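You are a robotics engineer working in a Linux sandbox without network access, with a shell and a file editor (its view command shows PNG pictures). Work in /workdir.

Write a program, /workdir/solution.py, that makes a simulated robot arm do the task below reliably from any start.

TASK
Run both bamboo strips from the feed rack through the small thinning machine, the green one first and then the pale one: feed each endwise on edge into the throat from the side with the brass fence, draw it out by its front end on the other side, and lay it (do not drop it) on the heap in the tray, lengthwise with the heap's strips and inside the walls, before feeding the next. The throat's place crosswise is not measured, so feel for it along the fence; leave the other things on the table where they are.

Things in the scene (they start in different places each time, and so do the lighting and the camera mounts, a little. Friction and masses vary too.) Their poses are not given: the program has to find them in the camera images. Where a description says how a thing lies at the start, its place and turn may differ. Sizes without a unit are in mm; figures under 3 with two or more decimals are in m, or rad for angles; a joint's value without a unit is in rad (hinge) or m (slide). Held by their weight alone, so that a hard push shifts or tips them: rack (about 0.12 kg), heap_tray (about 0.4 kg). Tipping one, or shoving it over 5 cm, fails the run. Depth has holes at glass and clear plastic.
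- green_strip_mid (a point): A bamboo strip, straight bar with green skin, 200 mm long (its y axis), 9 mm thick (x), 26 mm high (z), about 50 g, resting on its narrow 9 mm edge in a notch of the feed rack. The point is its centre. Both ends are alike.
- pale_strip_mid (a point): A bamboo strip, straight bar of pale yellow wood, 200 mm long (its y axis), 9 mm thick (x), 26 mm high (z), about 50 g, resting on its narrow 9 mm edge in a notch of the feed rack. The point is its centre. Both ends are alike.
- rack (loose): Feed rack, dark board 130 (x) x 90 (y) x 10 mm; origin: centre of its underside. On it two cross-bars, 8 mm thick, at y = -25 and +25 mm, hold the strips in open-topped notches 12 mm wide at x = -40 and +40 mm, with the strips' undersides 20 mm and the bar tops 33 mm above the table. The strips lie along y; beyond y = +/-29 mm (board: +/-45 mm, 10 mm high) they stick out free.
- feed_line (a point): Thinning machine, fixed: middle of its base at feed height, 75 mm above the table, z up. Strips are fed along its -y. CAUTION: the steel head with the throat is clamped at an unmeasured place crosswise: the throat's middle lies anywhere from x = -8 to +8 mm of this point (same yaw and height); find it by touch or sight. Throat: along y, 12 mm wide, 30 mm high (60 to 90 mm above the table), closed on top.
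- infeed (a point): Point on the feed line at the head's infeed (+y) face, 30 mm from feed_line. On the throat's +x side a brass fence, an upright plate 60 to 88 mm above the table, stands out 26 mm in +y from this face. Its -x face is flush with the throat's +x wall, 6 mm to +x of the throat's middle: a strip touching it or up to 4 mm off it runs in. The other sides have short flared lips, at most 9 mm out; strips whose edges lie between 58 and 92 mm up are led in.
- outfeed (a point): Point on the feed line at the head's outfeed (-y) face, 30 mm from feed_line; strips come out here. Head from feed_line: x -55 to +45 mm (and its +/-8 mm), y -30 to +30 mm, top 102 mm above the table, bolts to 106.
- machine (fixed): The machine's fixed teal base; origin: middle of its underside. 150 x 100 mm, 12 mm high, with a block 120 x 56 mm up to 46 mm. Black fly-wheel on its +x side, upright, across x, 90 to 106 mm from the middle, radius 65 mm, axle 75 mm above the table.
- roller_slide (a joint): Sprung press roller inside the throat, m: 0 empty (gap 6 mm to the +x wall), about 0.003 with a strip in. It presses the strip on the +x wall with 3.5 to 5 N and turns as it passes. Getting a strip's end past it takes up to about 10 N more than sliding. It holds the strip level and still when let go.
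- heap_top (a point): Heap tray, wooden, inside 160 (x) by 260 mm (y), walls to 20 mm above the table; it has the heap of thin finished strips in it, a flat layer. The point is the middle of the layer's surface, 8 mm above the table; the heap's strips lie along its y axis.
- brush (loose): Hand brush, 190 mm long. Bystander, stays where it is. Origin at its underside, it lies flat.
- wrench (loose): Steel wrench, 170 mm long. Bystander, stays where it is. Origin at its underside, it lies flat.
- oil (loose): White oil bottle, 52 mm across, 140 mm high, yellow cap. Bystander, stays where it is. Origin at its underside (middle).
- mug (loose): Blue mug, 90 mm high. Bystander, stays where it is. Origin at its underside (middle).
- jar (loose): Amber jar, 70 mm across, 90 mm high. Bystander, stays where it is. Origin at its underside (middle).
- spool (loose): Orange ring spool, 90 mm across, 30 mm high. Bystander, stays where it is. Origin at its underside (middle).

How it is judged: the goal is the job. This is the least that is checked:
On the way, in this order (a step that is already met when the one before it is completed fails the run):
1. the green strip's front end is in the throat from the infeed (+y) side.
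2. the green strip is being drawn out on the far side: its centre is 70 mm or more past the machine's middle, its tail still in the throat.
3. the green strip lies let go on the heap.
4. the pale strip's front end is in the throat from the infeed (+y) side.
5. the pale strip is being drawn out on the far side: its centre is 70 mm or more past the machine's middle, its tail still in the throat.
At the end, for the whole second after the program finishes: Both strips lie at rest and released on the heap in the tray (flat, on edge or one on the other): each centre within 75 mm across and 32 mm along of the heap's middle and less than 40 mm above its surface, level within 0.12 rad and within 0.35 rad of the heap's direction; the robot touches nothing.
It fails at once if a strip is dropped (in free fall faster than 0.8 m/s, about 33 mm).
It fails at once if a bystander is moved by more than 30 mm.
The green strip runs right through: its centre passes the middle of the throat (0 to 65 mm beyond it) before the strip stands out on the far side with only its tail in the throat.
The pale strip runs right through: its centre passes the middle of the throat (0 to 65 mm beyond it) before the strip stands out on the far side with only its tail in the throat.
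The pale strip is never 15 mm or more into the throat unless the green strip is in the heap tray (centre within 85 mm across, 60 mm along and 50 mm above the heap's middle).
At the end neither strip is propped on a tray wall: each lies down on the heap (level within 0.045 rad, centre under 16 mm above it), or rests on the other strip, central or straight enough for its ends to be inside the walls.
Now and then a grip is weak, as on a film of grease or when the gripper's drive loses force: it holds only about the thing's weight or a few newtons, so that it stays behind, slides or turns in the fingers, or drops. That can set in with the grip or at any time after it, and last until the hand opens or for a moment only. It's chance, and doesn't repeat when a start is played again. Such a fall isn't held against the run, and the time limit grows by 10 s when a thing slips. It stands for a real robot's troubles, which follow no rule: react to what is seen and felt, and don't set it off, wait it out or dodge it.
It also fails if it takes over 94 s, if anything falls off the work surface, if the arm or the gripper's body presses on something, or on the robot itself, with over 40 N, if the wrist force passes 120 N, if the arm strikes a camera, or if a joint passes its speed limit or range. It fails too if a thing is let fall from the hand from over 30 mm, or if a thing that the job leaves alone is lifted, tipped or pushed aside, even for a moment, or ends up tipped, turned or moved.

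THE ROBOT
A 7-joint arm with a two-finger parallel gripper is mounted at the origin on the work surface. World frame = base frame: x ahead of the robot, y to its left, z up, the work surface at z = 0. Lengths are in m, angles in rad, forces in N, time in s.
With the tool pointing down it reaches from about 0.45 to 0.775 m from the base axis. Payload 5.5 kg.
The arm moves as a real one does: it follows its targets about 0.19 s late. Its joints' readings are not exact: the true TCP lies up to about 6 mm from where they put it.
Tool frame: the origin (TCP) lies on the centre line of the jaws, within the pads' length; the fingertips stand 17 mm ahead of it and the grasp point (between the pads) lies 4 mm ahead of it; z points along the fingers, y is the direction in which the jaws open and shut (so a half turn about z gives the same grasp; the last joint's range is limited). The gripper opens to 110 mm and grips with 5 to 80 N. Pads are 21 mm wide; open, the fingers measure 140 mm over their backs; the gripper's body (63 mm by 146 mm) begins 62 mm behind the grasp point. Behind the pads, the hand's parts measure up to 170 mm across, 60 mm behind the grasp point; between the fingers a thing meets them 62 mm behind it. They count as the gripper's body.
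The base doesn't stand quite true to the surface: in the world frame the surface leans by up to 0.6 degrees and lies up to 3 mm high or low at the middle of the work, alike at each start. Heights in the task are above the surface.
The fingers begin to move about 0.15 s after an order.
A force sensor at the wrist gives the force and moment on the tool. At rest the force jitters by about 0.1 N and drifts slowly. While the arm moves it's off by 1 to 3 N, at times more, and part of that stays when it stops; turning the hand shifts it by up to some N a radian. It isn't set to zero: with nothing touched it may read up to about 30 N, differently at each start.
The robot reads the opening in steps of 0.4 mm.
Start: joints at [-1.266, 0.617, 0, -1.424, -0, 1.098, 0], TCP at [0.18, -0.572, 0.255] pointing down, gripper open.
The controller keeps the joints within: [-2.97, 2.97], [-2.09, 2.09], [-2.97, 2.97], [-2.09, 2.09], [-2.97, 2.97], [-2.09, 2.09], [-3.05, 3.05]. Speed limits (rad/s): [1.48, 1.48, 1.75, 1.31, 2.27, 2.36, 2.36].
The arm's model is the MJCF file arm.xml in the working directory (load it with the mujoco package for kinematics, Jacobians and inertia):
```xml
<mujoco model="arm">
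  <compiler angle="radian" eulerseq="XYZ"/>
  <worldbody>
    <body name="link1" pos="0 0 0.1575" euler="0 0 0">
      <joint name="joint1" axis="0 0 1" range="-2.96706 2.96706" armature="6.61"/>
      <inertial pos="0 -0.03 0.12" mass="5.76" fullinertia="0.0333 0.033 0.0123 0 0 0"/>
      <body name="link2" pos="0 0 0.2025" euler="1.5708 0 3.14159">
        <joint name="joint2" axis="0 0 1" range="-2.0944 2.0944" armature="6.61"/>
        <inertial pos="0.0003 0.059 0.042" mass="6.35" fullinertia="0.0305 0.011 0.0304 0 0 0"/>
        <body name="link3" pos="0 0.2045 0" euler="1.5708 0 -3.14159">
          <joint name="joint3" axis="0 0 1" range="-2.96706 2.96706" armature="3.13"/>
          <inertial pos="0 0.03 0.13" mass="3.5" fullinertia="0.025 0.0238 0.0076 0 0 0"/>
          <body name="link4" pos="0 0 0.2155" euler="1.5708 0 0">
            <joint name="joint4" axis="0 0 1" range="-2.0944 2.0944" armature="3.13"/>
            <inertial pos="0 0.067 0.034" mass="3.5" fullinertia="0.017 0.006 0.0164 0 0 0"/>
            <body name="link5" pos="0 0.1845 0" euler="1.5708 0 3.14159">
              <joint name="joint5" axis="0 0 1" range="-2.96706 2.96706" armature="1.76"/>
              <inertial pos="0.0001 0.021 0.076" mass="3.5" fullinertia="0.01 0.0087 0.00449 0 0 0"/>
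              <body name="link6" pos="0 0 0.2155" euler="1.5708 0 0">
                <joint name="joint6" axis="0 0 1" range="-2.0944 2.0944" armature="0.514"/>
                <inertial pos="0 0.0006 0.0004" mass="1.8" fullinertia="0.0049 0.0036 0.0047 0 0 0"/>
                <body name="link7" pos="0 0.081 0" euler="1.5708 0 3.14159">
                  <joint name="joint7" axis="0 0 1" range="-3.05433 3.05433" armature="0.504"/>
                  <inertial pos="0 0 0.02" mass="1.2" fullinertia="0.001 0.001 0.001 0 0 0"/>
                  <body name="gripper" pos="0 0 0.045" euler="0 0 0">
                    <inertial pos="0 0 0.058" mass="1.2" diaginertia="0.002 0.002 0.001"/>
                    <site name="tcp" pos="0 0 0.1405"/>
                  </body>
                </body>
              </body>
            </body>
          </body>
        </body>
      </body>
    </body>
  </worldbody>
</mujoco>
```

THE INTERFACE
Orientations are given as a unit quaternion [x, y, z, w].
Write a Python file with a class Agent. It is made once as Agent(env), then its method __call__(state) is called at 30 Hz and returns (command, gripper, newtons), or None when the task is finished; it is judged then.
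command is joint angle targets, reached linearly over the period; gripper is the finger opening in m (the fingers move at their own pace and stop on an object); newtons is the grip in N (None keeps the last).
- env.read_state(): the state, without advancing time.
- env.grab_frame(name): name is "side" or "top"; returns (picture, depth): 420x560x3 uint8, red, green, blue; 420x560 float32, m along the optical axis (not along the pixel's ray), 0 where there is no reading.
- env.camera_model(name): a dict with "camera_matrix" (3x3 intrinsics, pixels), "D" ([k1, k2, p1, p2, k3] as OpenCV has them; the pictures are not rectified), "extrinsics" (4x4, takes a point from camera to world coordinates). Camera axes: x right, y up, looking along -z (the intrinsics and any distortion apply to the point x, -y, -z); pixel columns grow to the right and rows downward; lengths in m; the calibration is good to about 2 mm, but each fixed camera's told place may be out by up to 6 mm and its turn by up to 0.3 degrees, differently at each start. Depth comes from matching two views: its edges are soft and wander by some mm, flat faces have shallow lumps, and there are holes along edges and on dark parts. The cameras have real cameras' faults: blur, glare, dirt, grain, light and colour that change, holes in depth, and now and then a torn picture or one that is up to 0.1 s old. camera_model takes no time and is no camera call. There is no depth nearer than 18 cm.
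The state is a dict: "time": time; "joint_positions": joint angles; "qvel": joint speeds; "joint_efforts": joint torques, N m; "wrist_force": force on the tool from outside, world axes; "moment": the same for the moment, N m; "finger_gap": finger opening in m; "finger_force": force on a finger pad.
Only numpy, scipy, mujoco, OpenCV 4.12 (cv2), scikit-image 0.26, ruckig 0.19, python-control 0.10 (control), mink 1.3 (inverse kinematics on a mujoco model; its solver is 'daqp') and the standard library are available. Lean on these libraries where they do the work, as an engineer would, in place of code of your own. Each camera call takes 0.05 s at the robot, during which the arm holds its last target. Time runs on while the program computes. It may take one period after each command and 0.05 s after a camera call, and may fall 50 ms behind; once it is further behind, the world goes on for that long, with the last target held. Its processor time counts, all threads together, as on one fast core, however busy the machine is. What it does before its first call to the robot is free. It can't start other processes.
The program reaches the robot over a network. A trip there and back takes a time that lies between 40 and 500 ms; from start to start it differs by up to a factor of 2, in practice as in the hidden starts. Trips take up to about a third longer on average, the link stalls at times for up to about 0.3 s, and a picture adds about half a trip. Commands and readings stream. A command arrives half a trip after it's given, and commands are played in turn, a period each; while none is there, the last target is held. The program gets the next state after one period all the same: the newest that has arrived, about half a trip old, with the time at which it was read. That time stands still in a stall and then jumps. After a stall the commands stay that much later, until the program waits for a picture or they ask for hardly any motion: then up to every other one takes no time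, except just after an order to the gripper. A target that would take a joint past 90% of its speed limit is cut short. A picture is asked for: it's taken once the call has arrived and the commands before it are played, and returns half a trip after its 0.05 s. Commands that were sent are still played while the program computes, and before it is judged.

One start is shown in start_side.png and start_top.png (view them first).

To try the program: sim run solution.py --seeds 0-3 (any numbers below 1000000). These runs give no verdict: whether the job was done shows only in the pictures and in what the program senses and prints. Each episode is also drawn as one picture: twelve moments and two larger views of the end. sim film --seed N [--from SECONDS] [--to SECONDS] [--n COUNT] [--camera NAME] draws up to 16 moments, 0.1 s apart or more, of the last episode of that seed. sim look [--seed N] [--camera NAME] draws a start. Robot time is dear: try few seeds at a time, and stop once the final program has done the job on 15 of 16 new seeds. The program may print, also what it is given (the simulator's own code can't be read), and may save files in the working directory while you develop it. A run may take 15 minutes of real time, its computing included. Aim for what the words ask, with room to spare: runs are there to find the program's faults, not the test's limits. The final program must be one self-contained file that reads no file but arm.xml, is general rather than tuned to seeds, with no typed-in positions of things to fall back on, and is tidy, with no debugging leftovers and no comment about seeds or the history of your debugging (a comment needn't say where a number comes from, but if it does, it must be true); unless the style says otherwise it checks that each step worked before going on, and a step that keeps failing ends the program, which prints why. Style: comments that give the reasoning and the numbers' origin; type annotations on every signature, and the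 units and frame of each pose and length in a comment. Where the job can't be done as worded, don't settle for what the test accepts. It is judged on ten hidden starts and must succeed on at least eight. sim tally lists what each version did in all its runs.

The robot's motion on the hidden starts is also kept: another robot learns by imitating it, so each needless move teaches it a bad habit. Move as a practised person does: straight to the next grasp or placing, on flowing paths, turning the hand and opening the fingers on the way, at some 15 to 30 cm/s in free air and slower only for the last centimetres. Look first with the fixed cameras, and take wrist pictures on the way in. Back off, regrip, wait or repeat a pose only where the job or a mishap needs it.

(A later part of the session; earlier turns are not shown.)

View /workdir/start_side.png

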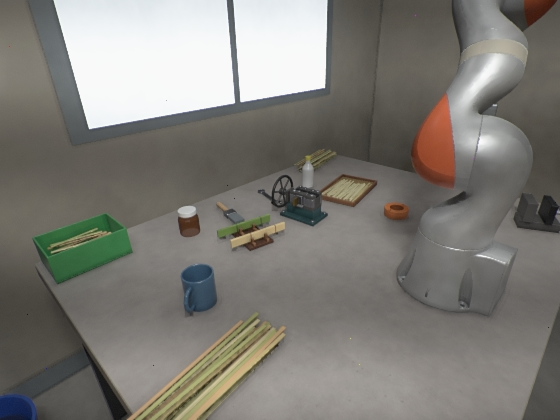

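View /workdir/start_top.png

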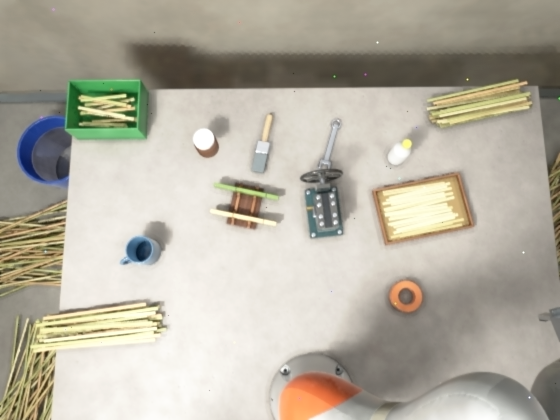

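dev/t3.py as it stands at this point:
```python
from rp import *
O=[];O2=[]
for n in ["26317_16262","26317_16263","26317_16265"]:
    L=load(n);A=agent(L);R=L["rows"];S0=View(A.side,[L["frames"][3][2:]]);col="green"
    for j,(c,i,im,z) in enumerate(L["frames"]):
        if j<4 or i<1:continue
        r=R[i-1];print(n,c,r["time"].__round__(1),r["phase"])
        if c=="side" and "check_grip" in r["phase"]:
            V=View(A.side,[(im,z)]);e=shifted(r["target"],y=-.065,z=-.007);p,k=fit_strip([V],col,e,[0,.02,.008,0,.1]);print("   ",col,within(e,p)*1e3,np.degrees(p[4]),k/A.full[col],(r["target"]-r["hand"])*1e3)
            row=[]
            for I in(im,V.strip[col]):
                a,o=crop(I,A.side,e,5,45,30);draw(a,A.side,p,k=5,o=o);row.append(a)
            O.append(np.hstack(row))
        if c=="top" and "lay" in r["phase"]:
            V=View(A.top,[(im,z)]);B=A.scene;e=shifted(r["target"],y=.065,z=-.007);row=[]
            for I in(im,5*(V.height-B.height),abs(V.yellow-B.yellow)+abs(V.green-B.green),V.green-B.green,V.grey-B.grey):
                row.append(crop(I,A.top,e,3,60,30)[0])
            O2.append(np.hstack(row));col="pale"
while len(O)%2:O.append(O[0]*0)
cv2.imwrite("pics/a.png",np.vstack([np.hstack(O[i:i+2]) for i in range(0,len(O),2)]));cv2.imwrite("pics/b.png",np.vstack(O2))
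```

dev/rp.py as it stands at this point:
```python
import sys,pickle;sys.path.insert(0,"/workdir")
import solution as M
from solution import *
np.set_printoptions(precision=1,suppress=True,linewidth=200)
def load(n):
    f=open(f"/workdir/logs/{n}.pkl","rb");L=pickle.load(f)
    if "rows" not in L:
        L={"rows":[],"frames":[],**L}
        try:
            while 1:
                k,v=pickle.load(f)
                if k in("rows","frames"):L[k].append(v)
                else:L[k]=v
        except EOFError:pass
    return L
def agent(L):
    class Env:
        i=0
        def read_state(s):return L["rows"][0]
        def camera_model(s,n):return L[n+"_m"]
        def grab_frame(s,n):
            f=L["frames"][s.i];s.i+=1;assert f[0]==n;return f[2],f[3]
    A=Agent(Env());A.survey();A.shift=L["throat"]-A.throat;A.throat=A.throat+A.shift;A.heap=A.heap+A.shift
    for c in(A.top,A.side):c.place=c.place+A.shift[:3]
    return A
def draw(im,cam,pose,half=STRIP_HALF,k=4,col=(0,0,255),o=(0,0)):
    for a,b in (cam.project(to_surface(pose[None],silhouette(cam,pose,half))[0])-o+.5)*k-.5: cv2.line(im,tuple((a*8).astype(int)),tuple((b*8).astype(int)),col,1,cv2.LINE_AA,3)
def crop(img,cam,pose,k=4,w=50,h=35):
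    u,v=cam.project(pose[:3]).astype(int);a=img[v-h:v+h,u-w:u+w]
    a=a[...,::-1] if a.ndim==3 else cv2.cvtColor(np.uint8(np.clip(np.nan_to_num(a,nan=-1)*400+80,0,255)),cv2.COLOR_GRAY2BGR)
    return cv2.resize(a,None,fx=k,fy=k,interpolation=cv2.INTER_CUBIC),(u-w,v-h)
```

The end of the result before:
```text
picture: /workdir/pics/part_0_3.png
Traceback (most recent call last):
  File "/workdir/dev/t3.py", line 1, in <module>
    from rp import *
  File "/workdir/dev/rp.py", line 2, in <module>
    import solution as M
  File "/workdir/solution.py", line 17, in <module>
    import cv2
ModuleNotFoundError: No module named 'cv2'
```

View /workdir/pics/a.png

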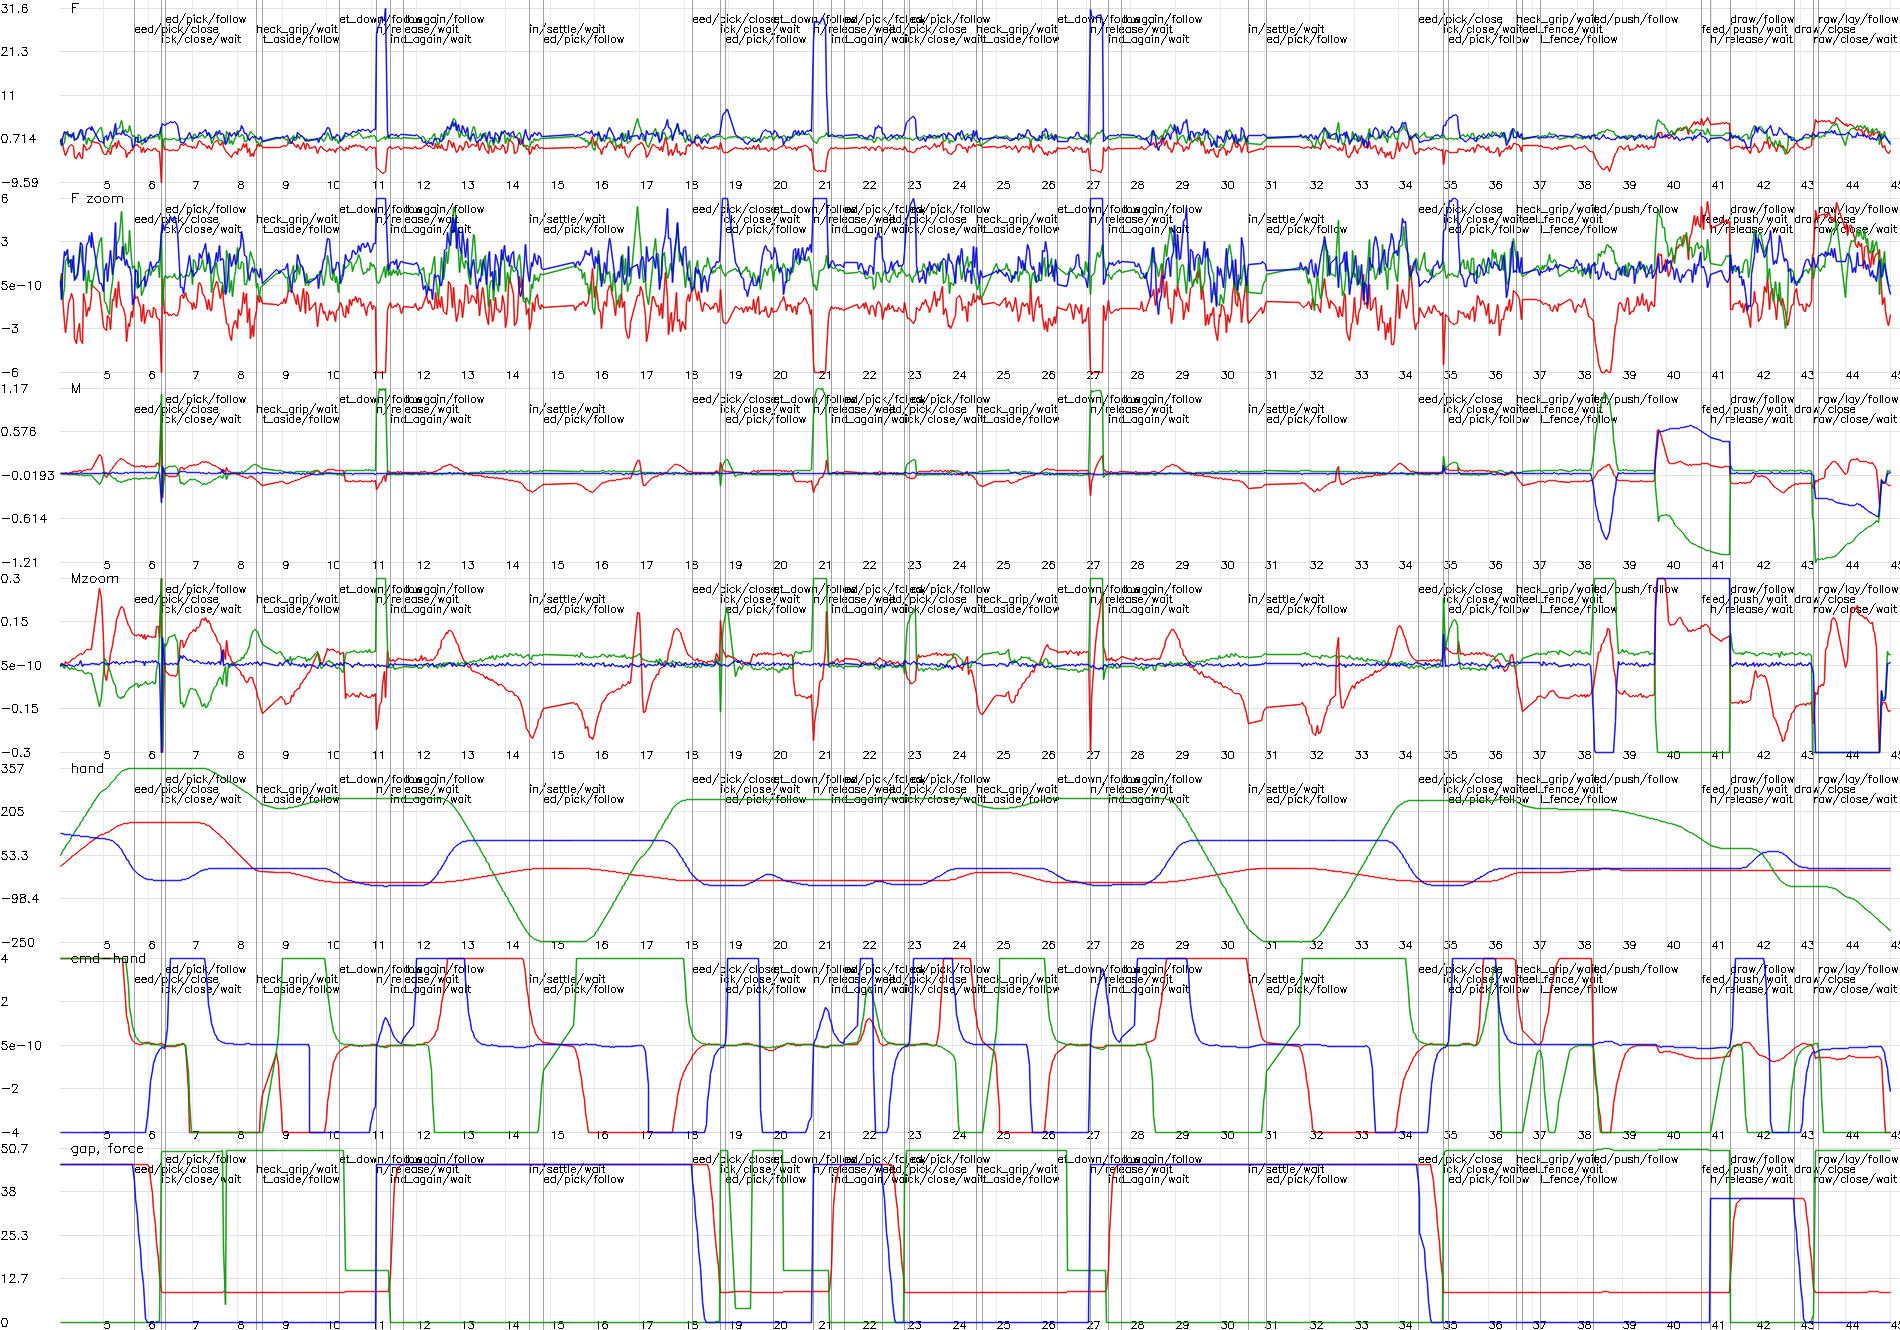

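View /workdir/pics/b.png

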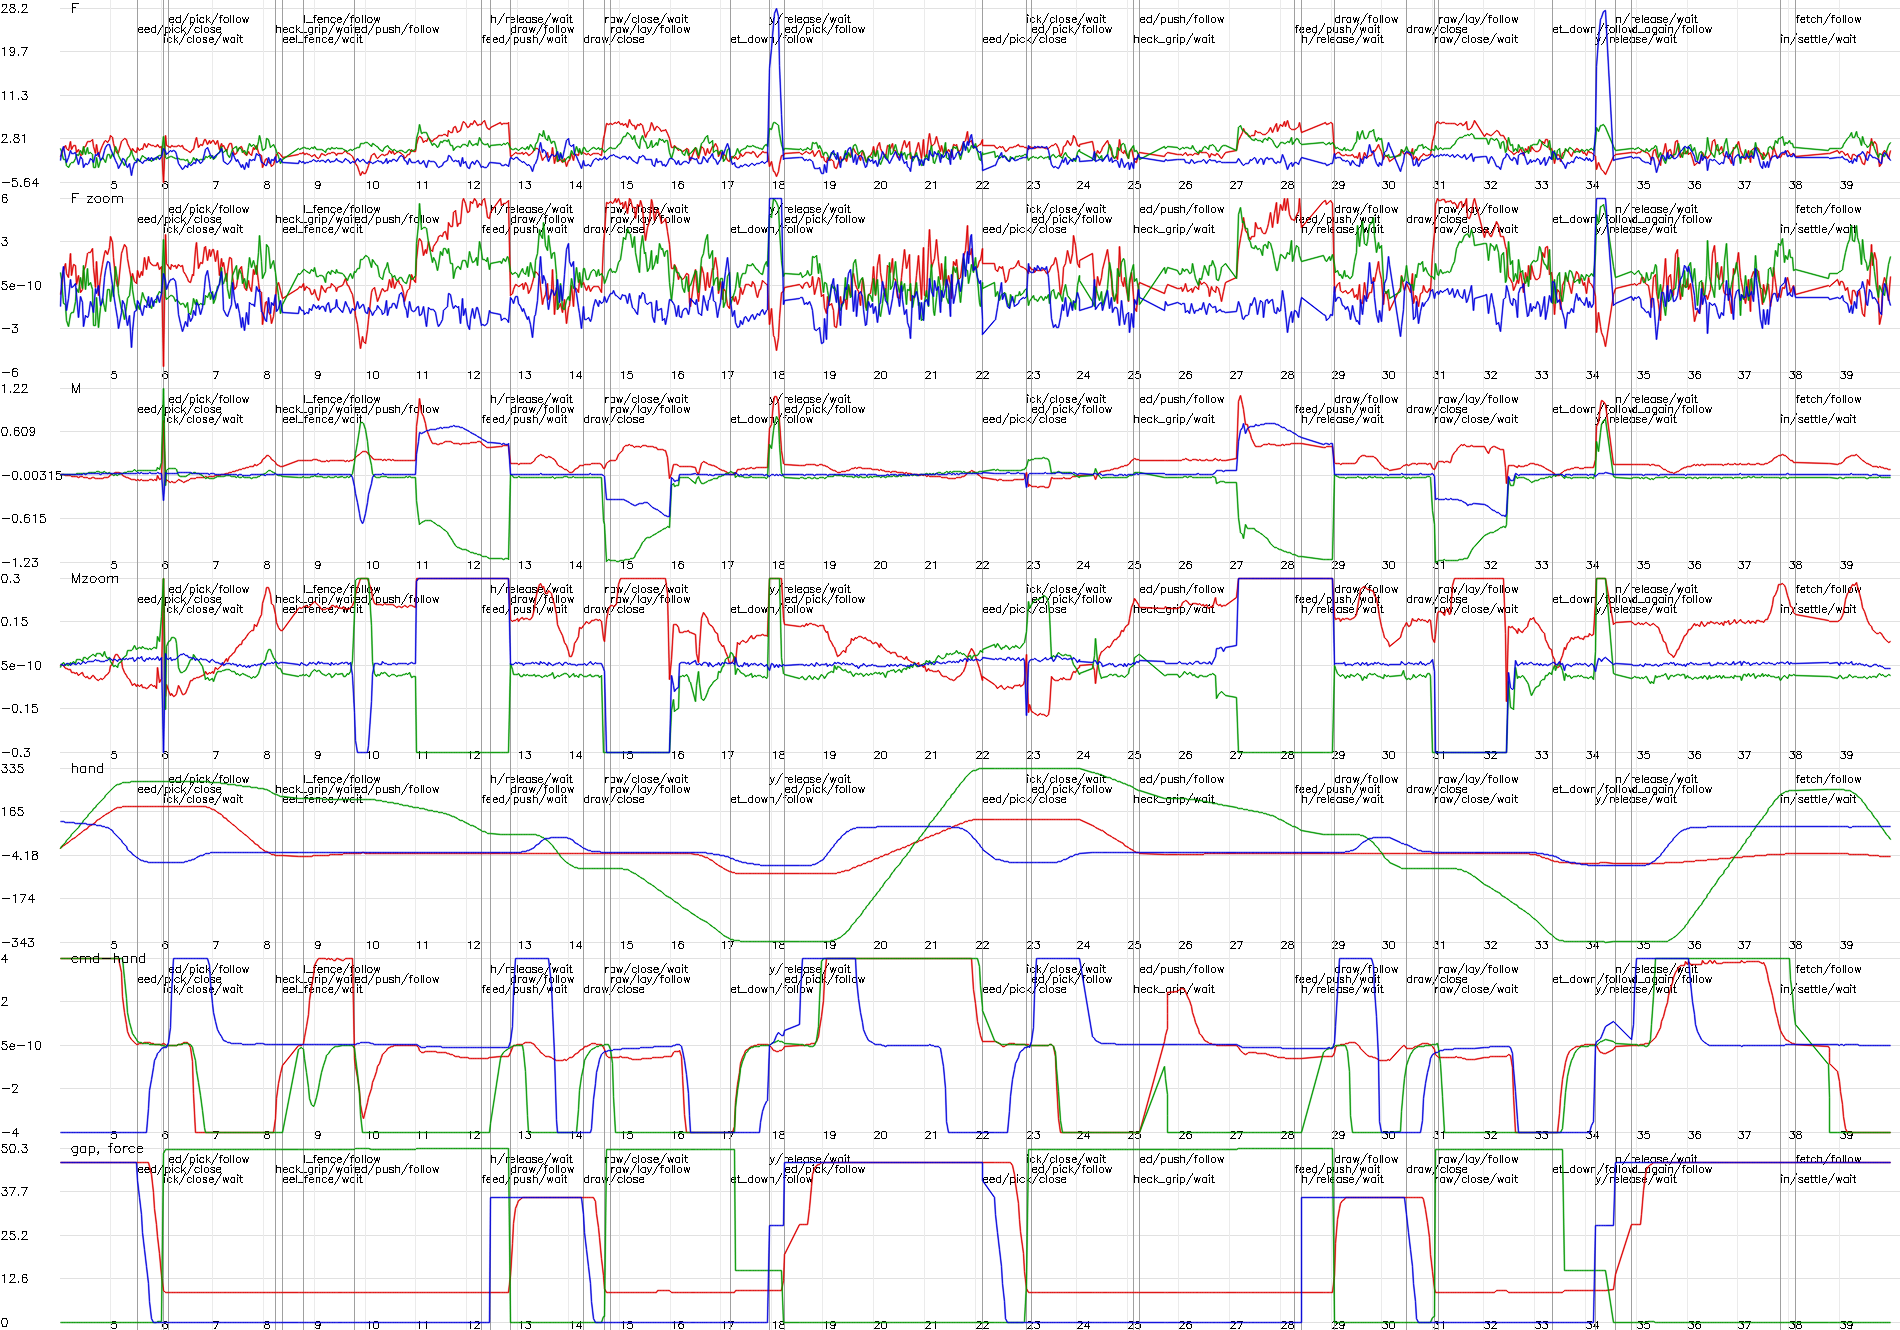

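```bash
cd /workdir; python dev/t3.py | grep -B1 "^    "
```

View /workdir/pics/a.png

View /workdir/pics/b.png

View /workdir/pics/part_0_3.png

```text
26317_16262 side 8.3 feed/check_grip/wait
    green [0.  0.4 2.6] 0.05836605861511991 0.45813985508734323 [-0.7 -8.2  0.   5.5  0.1]
--
26317_16262 side 25.2 feed/check_grip/wait
    pale [0.  4.1 3.2] -0.2446565049777862 0.5559393767284845 [ -5.3 -33.    0.   46.2  -0. ]
--
26317_16263 side 7.3 feed/check_grip/wait
    green [-0.   2.7 -2.7] -0.8723804543217273 0.6576027194818177 [ 0.  -7.1  0.  -5.8  0.1]
--
26317_16263 side 23.2 feed/check_grip/wait
    pale [-0.  -3.3 -2.1] -2.0728701950539135 0.7749439489890857 [  4.9  -5.2   0.1 -12.7  -0.1]
--
26317_16265 side 8.5 feed/check_grip/wait
    green [ 0.   5.2 -8. ] 5.726692039576938 0.4324654562300862 [ -1.2 -17.9   0.   10.7   0.1]
--
26317_16265 side 24.6 feed/check_grip/wait
    green [-0.  -1.7 -4.7] 0.9095322993870103 0.5169285097080826 [ 1.2 -8.2  0.   7.4  0.1]
--
26317_16265 side 36.7 feed/check_grip/wait
    green [ 0.   0.5 -1.3] 0.14424647388530526 0.5061646414669251 [  2.3 -12.9   0.   14.6  -0. ]
--
26317_16265 side 54.5 feed/check_grip/wait
    pale [-0.   1.2  0.4] 0.27428122172478586 0.5422771784199936 [ 0.  -7.   0.   3.7  0.2]
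```

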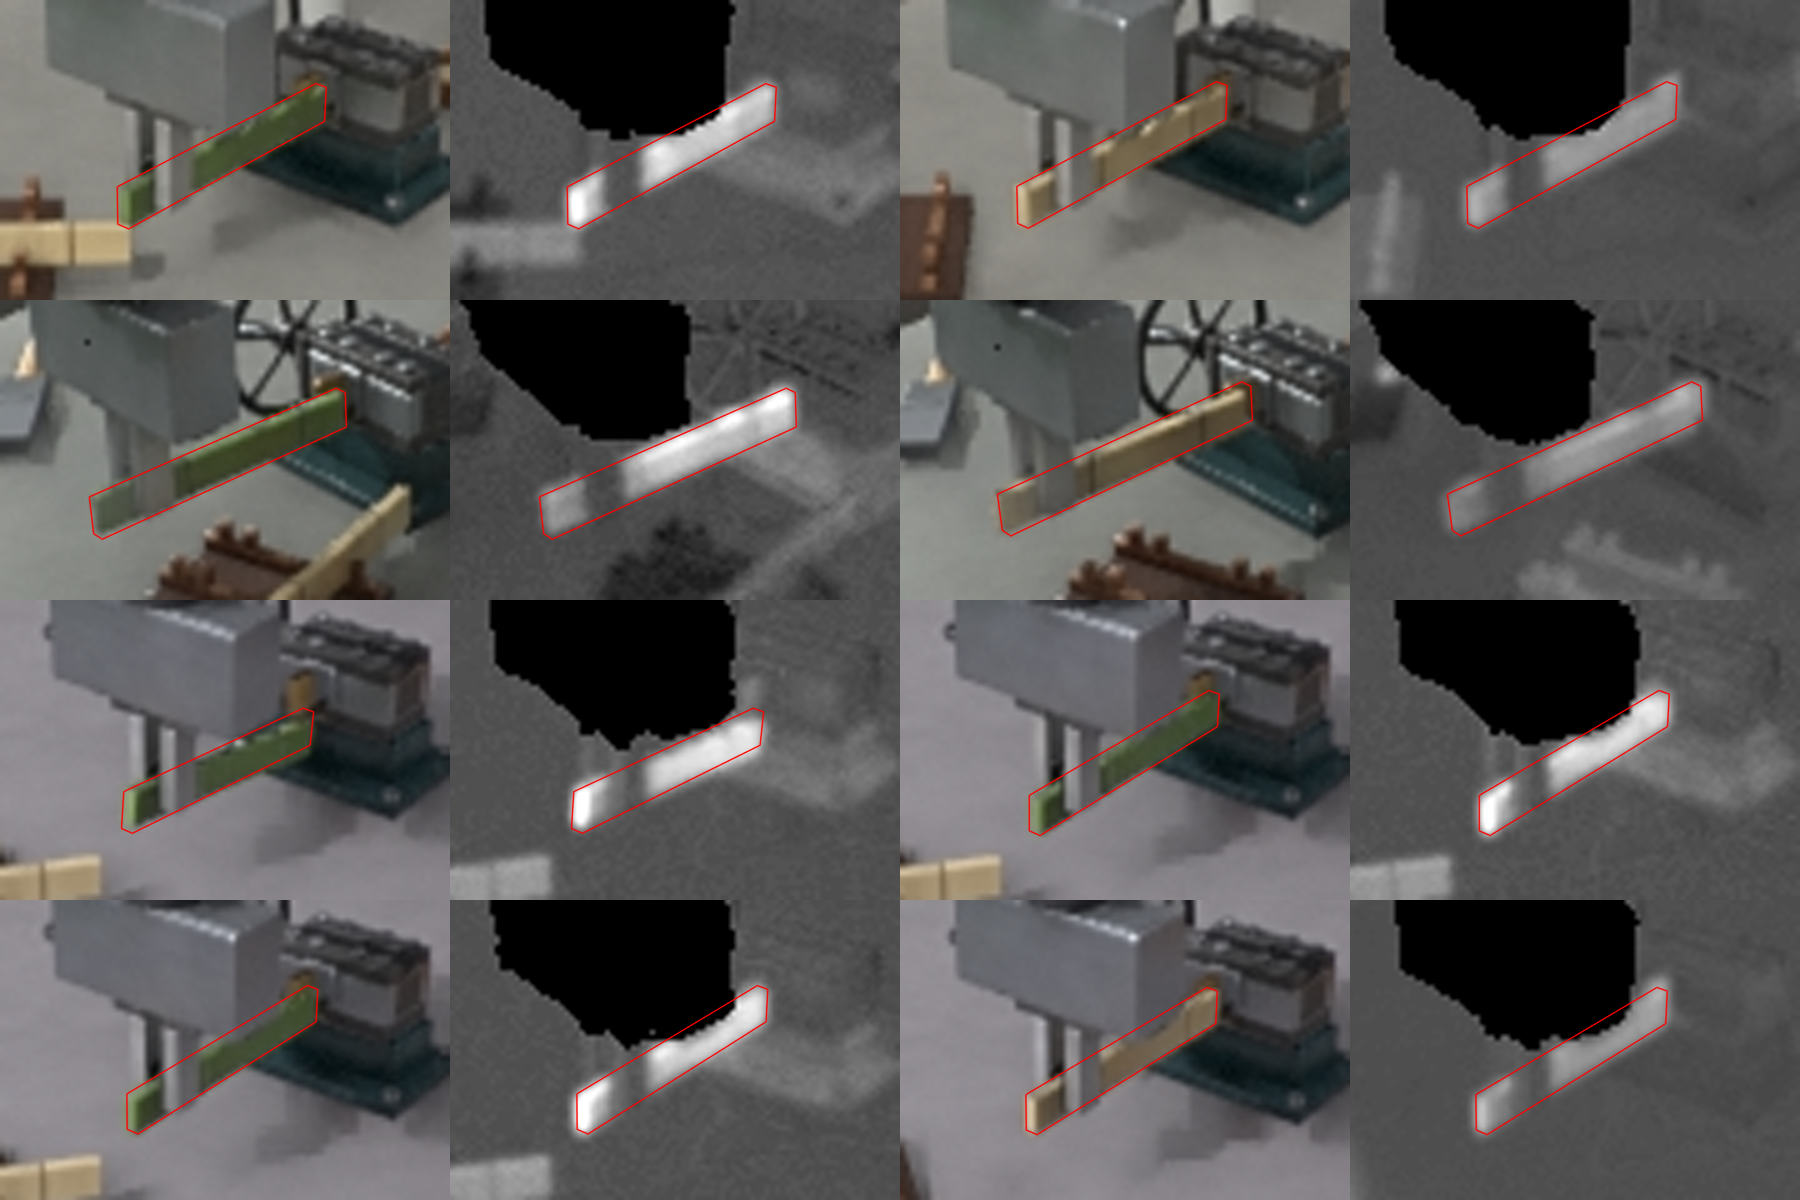

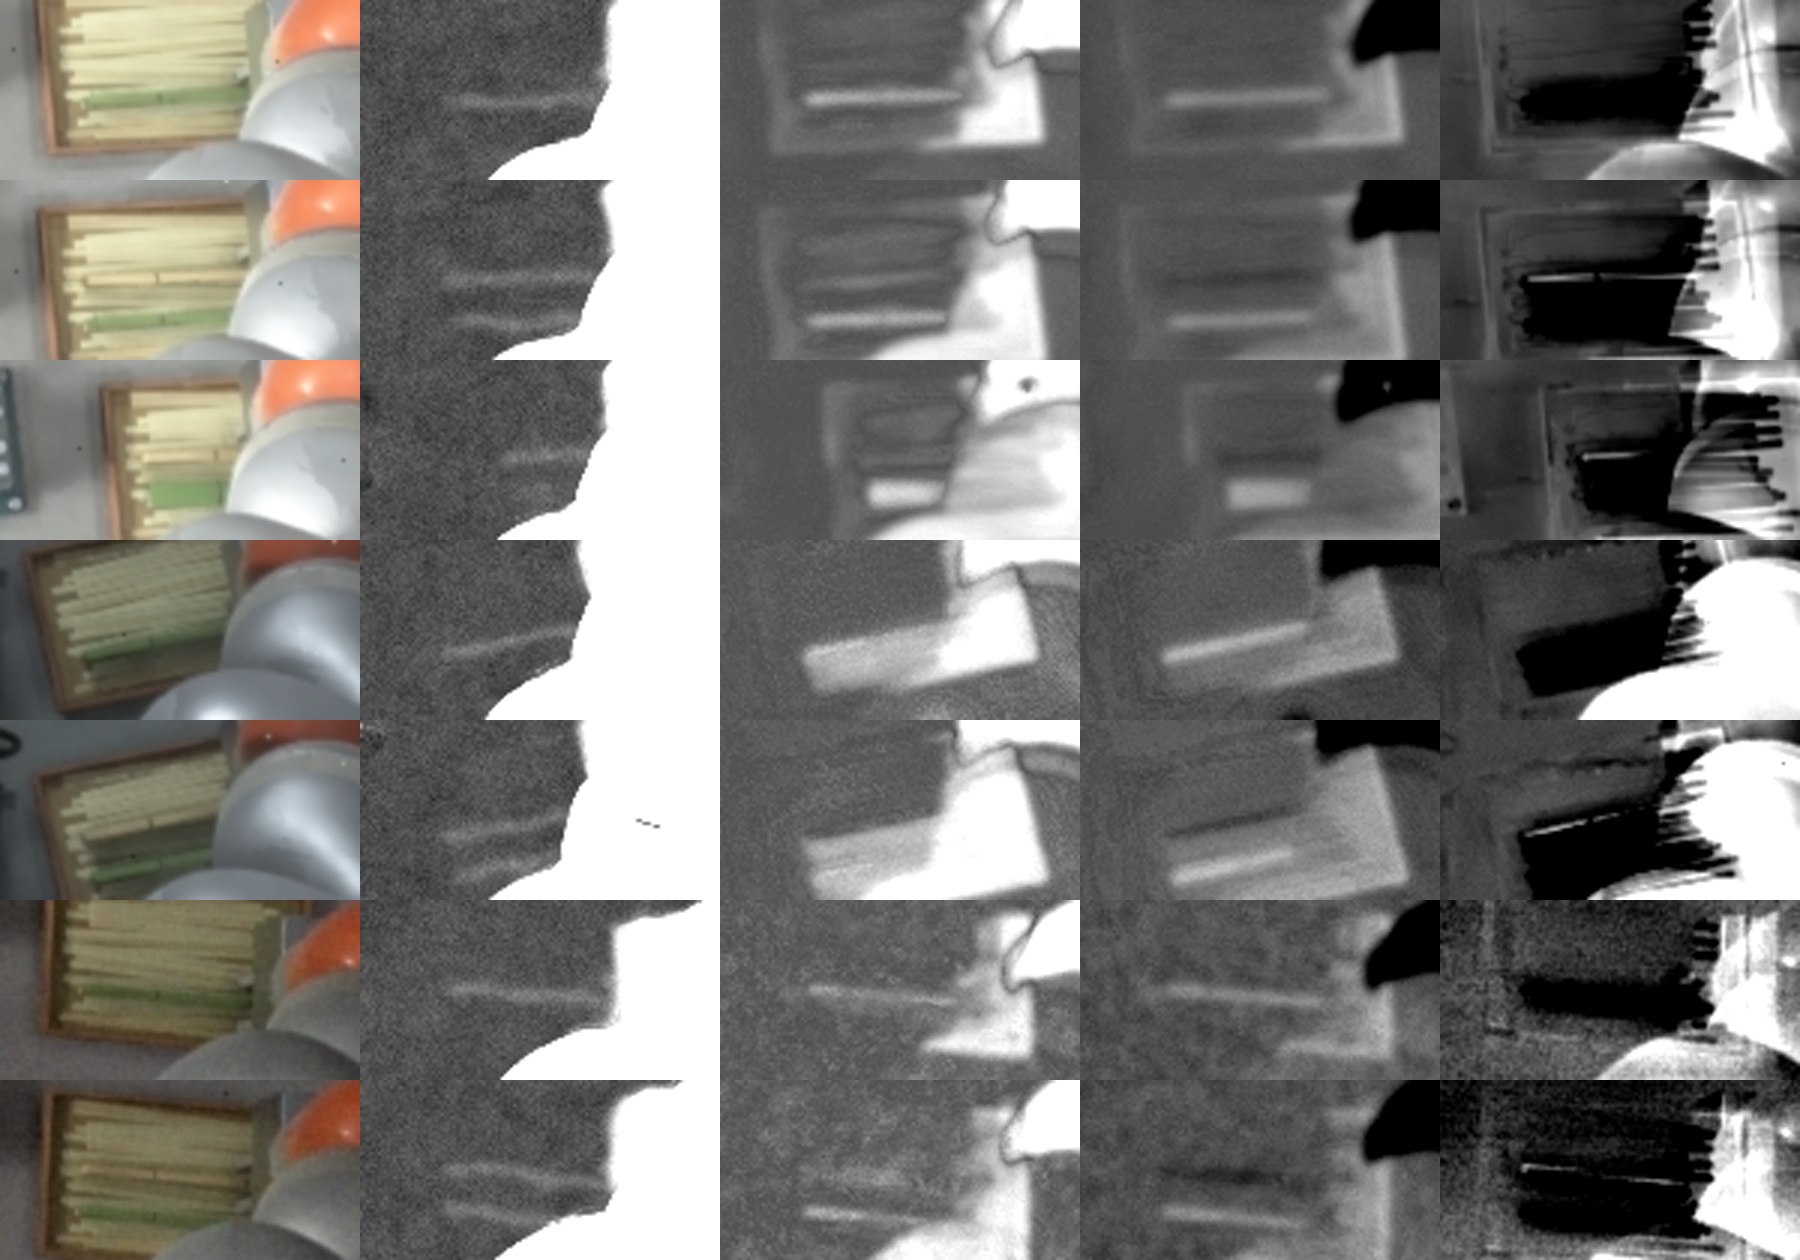

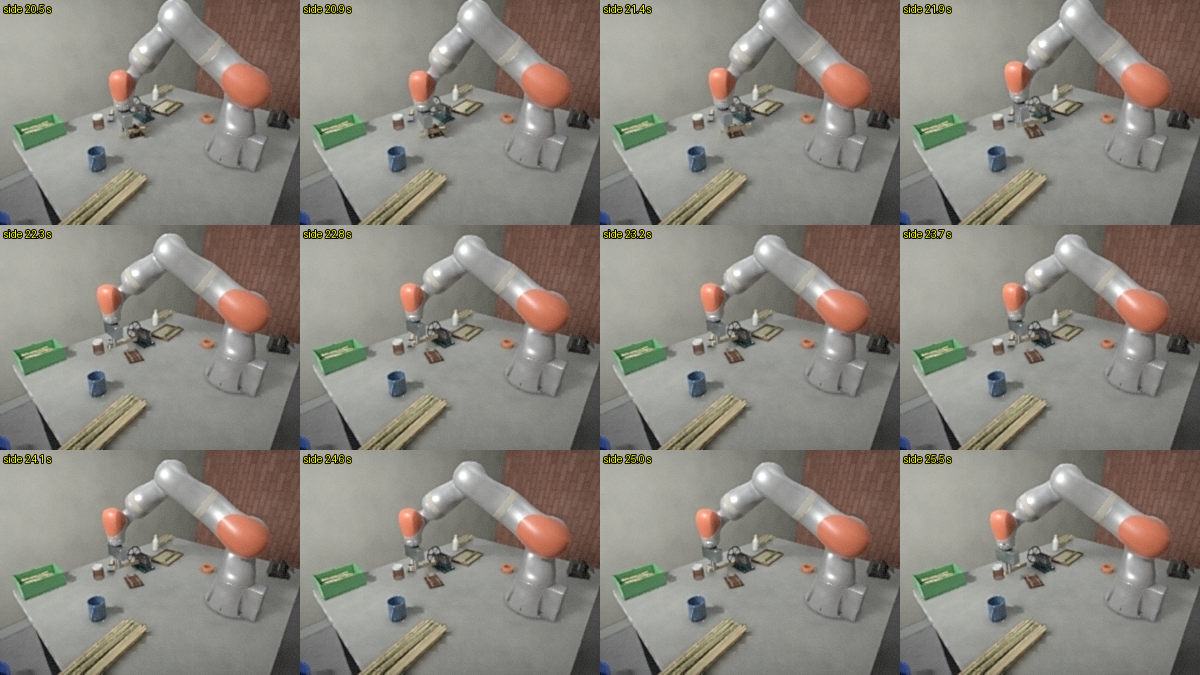

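```bash
cd /workdir; sim film --seed 3 --from 20.9 --to 22.0 --n 12 --camera side; python -c "
import cv2,glob,os,numpy as np
f=max(glob.glob('pics/part*'),key=os.path.getmtime);a=cv2.imread(f);print(a.shape)
O=[cv2.resize(a[r*225+100:r*225+150,c*300+105:c*300+165],None,fx=7,fy=7,interpolation=cv2.INTER_CUBIC) for r in range(a.shape[0]//225) for c in range(4)]
cv2.imwrite('pics/a.png',np.vstack([np.hstack(O[i:i+4]) for i in range(0,len(O),4)]))"
cat > dev/t4.py <<'E'
from rp import *
L=load("26317_16265");R=[r for r in L["rows"] if 15.5<r["time"]<17.6]
T=np.array([r["target"][:3] for r in R]);H=np.array([r["hand"][:3] for r in R]);print((np.linalg.norm(np.diff(T,axis=0),axis=1)*3e3).round())
E
python dev/t4.py
```

View /workdir/pics/a.png

```text
picture: /workdir/pics/part_1_3.png
(675, 1200, 3)
[ 4.  7. 10. 13. 16. 19. 22. 25. 27. 28. 28. 28. 28. 28. 28. 28. 28. 28. 28. 28. 28. 28. 28. 28. 28. 28. 28. 28. 28. 28. 28. 28. 28. 28. 28. 28. 28. 28. 28. 28. 28. 28. 28. 28. 28. 28. 28. 28. 28.
 28. 28. 28. 28. 28. 28. 28. 28. 28. 28. 28. 28. 28.]
```

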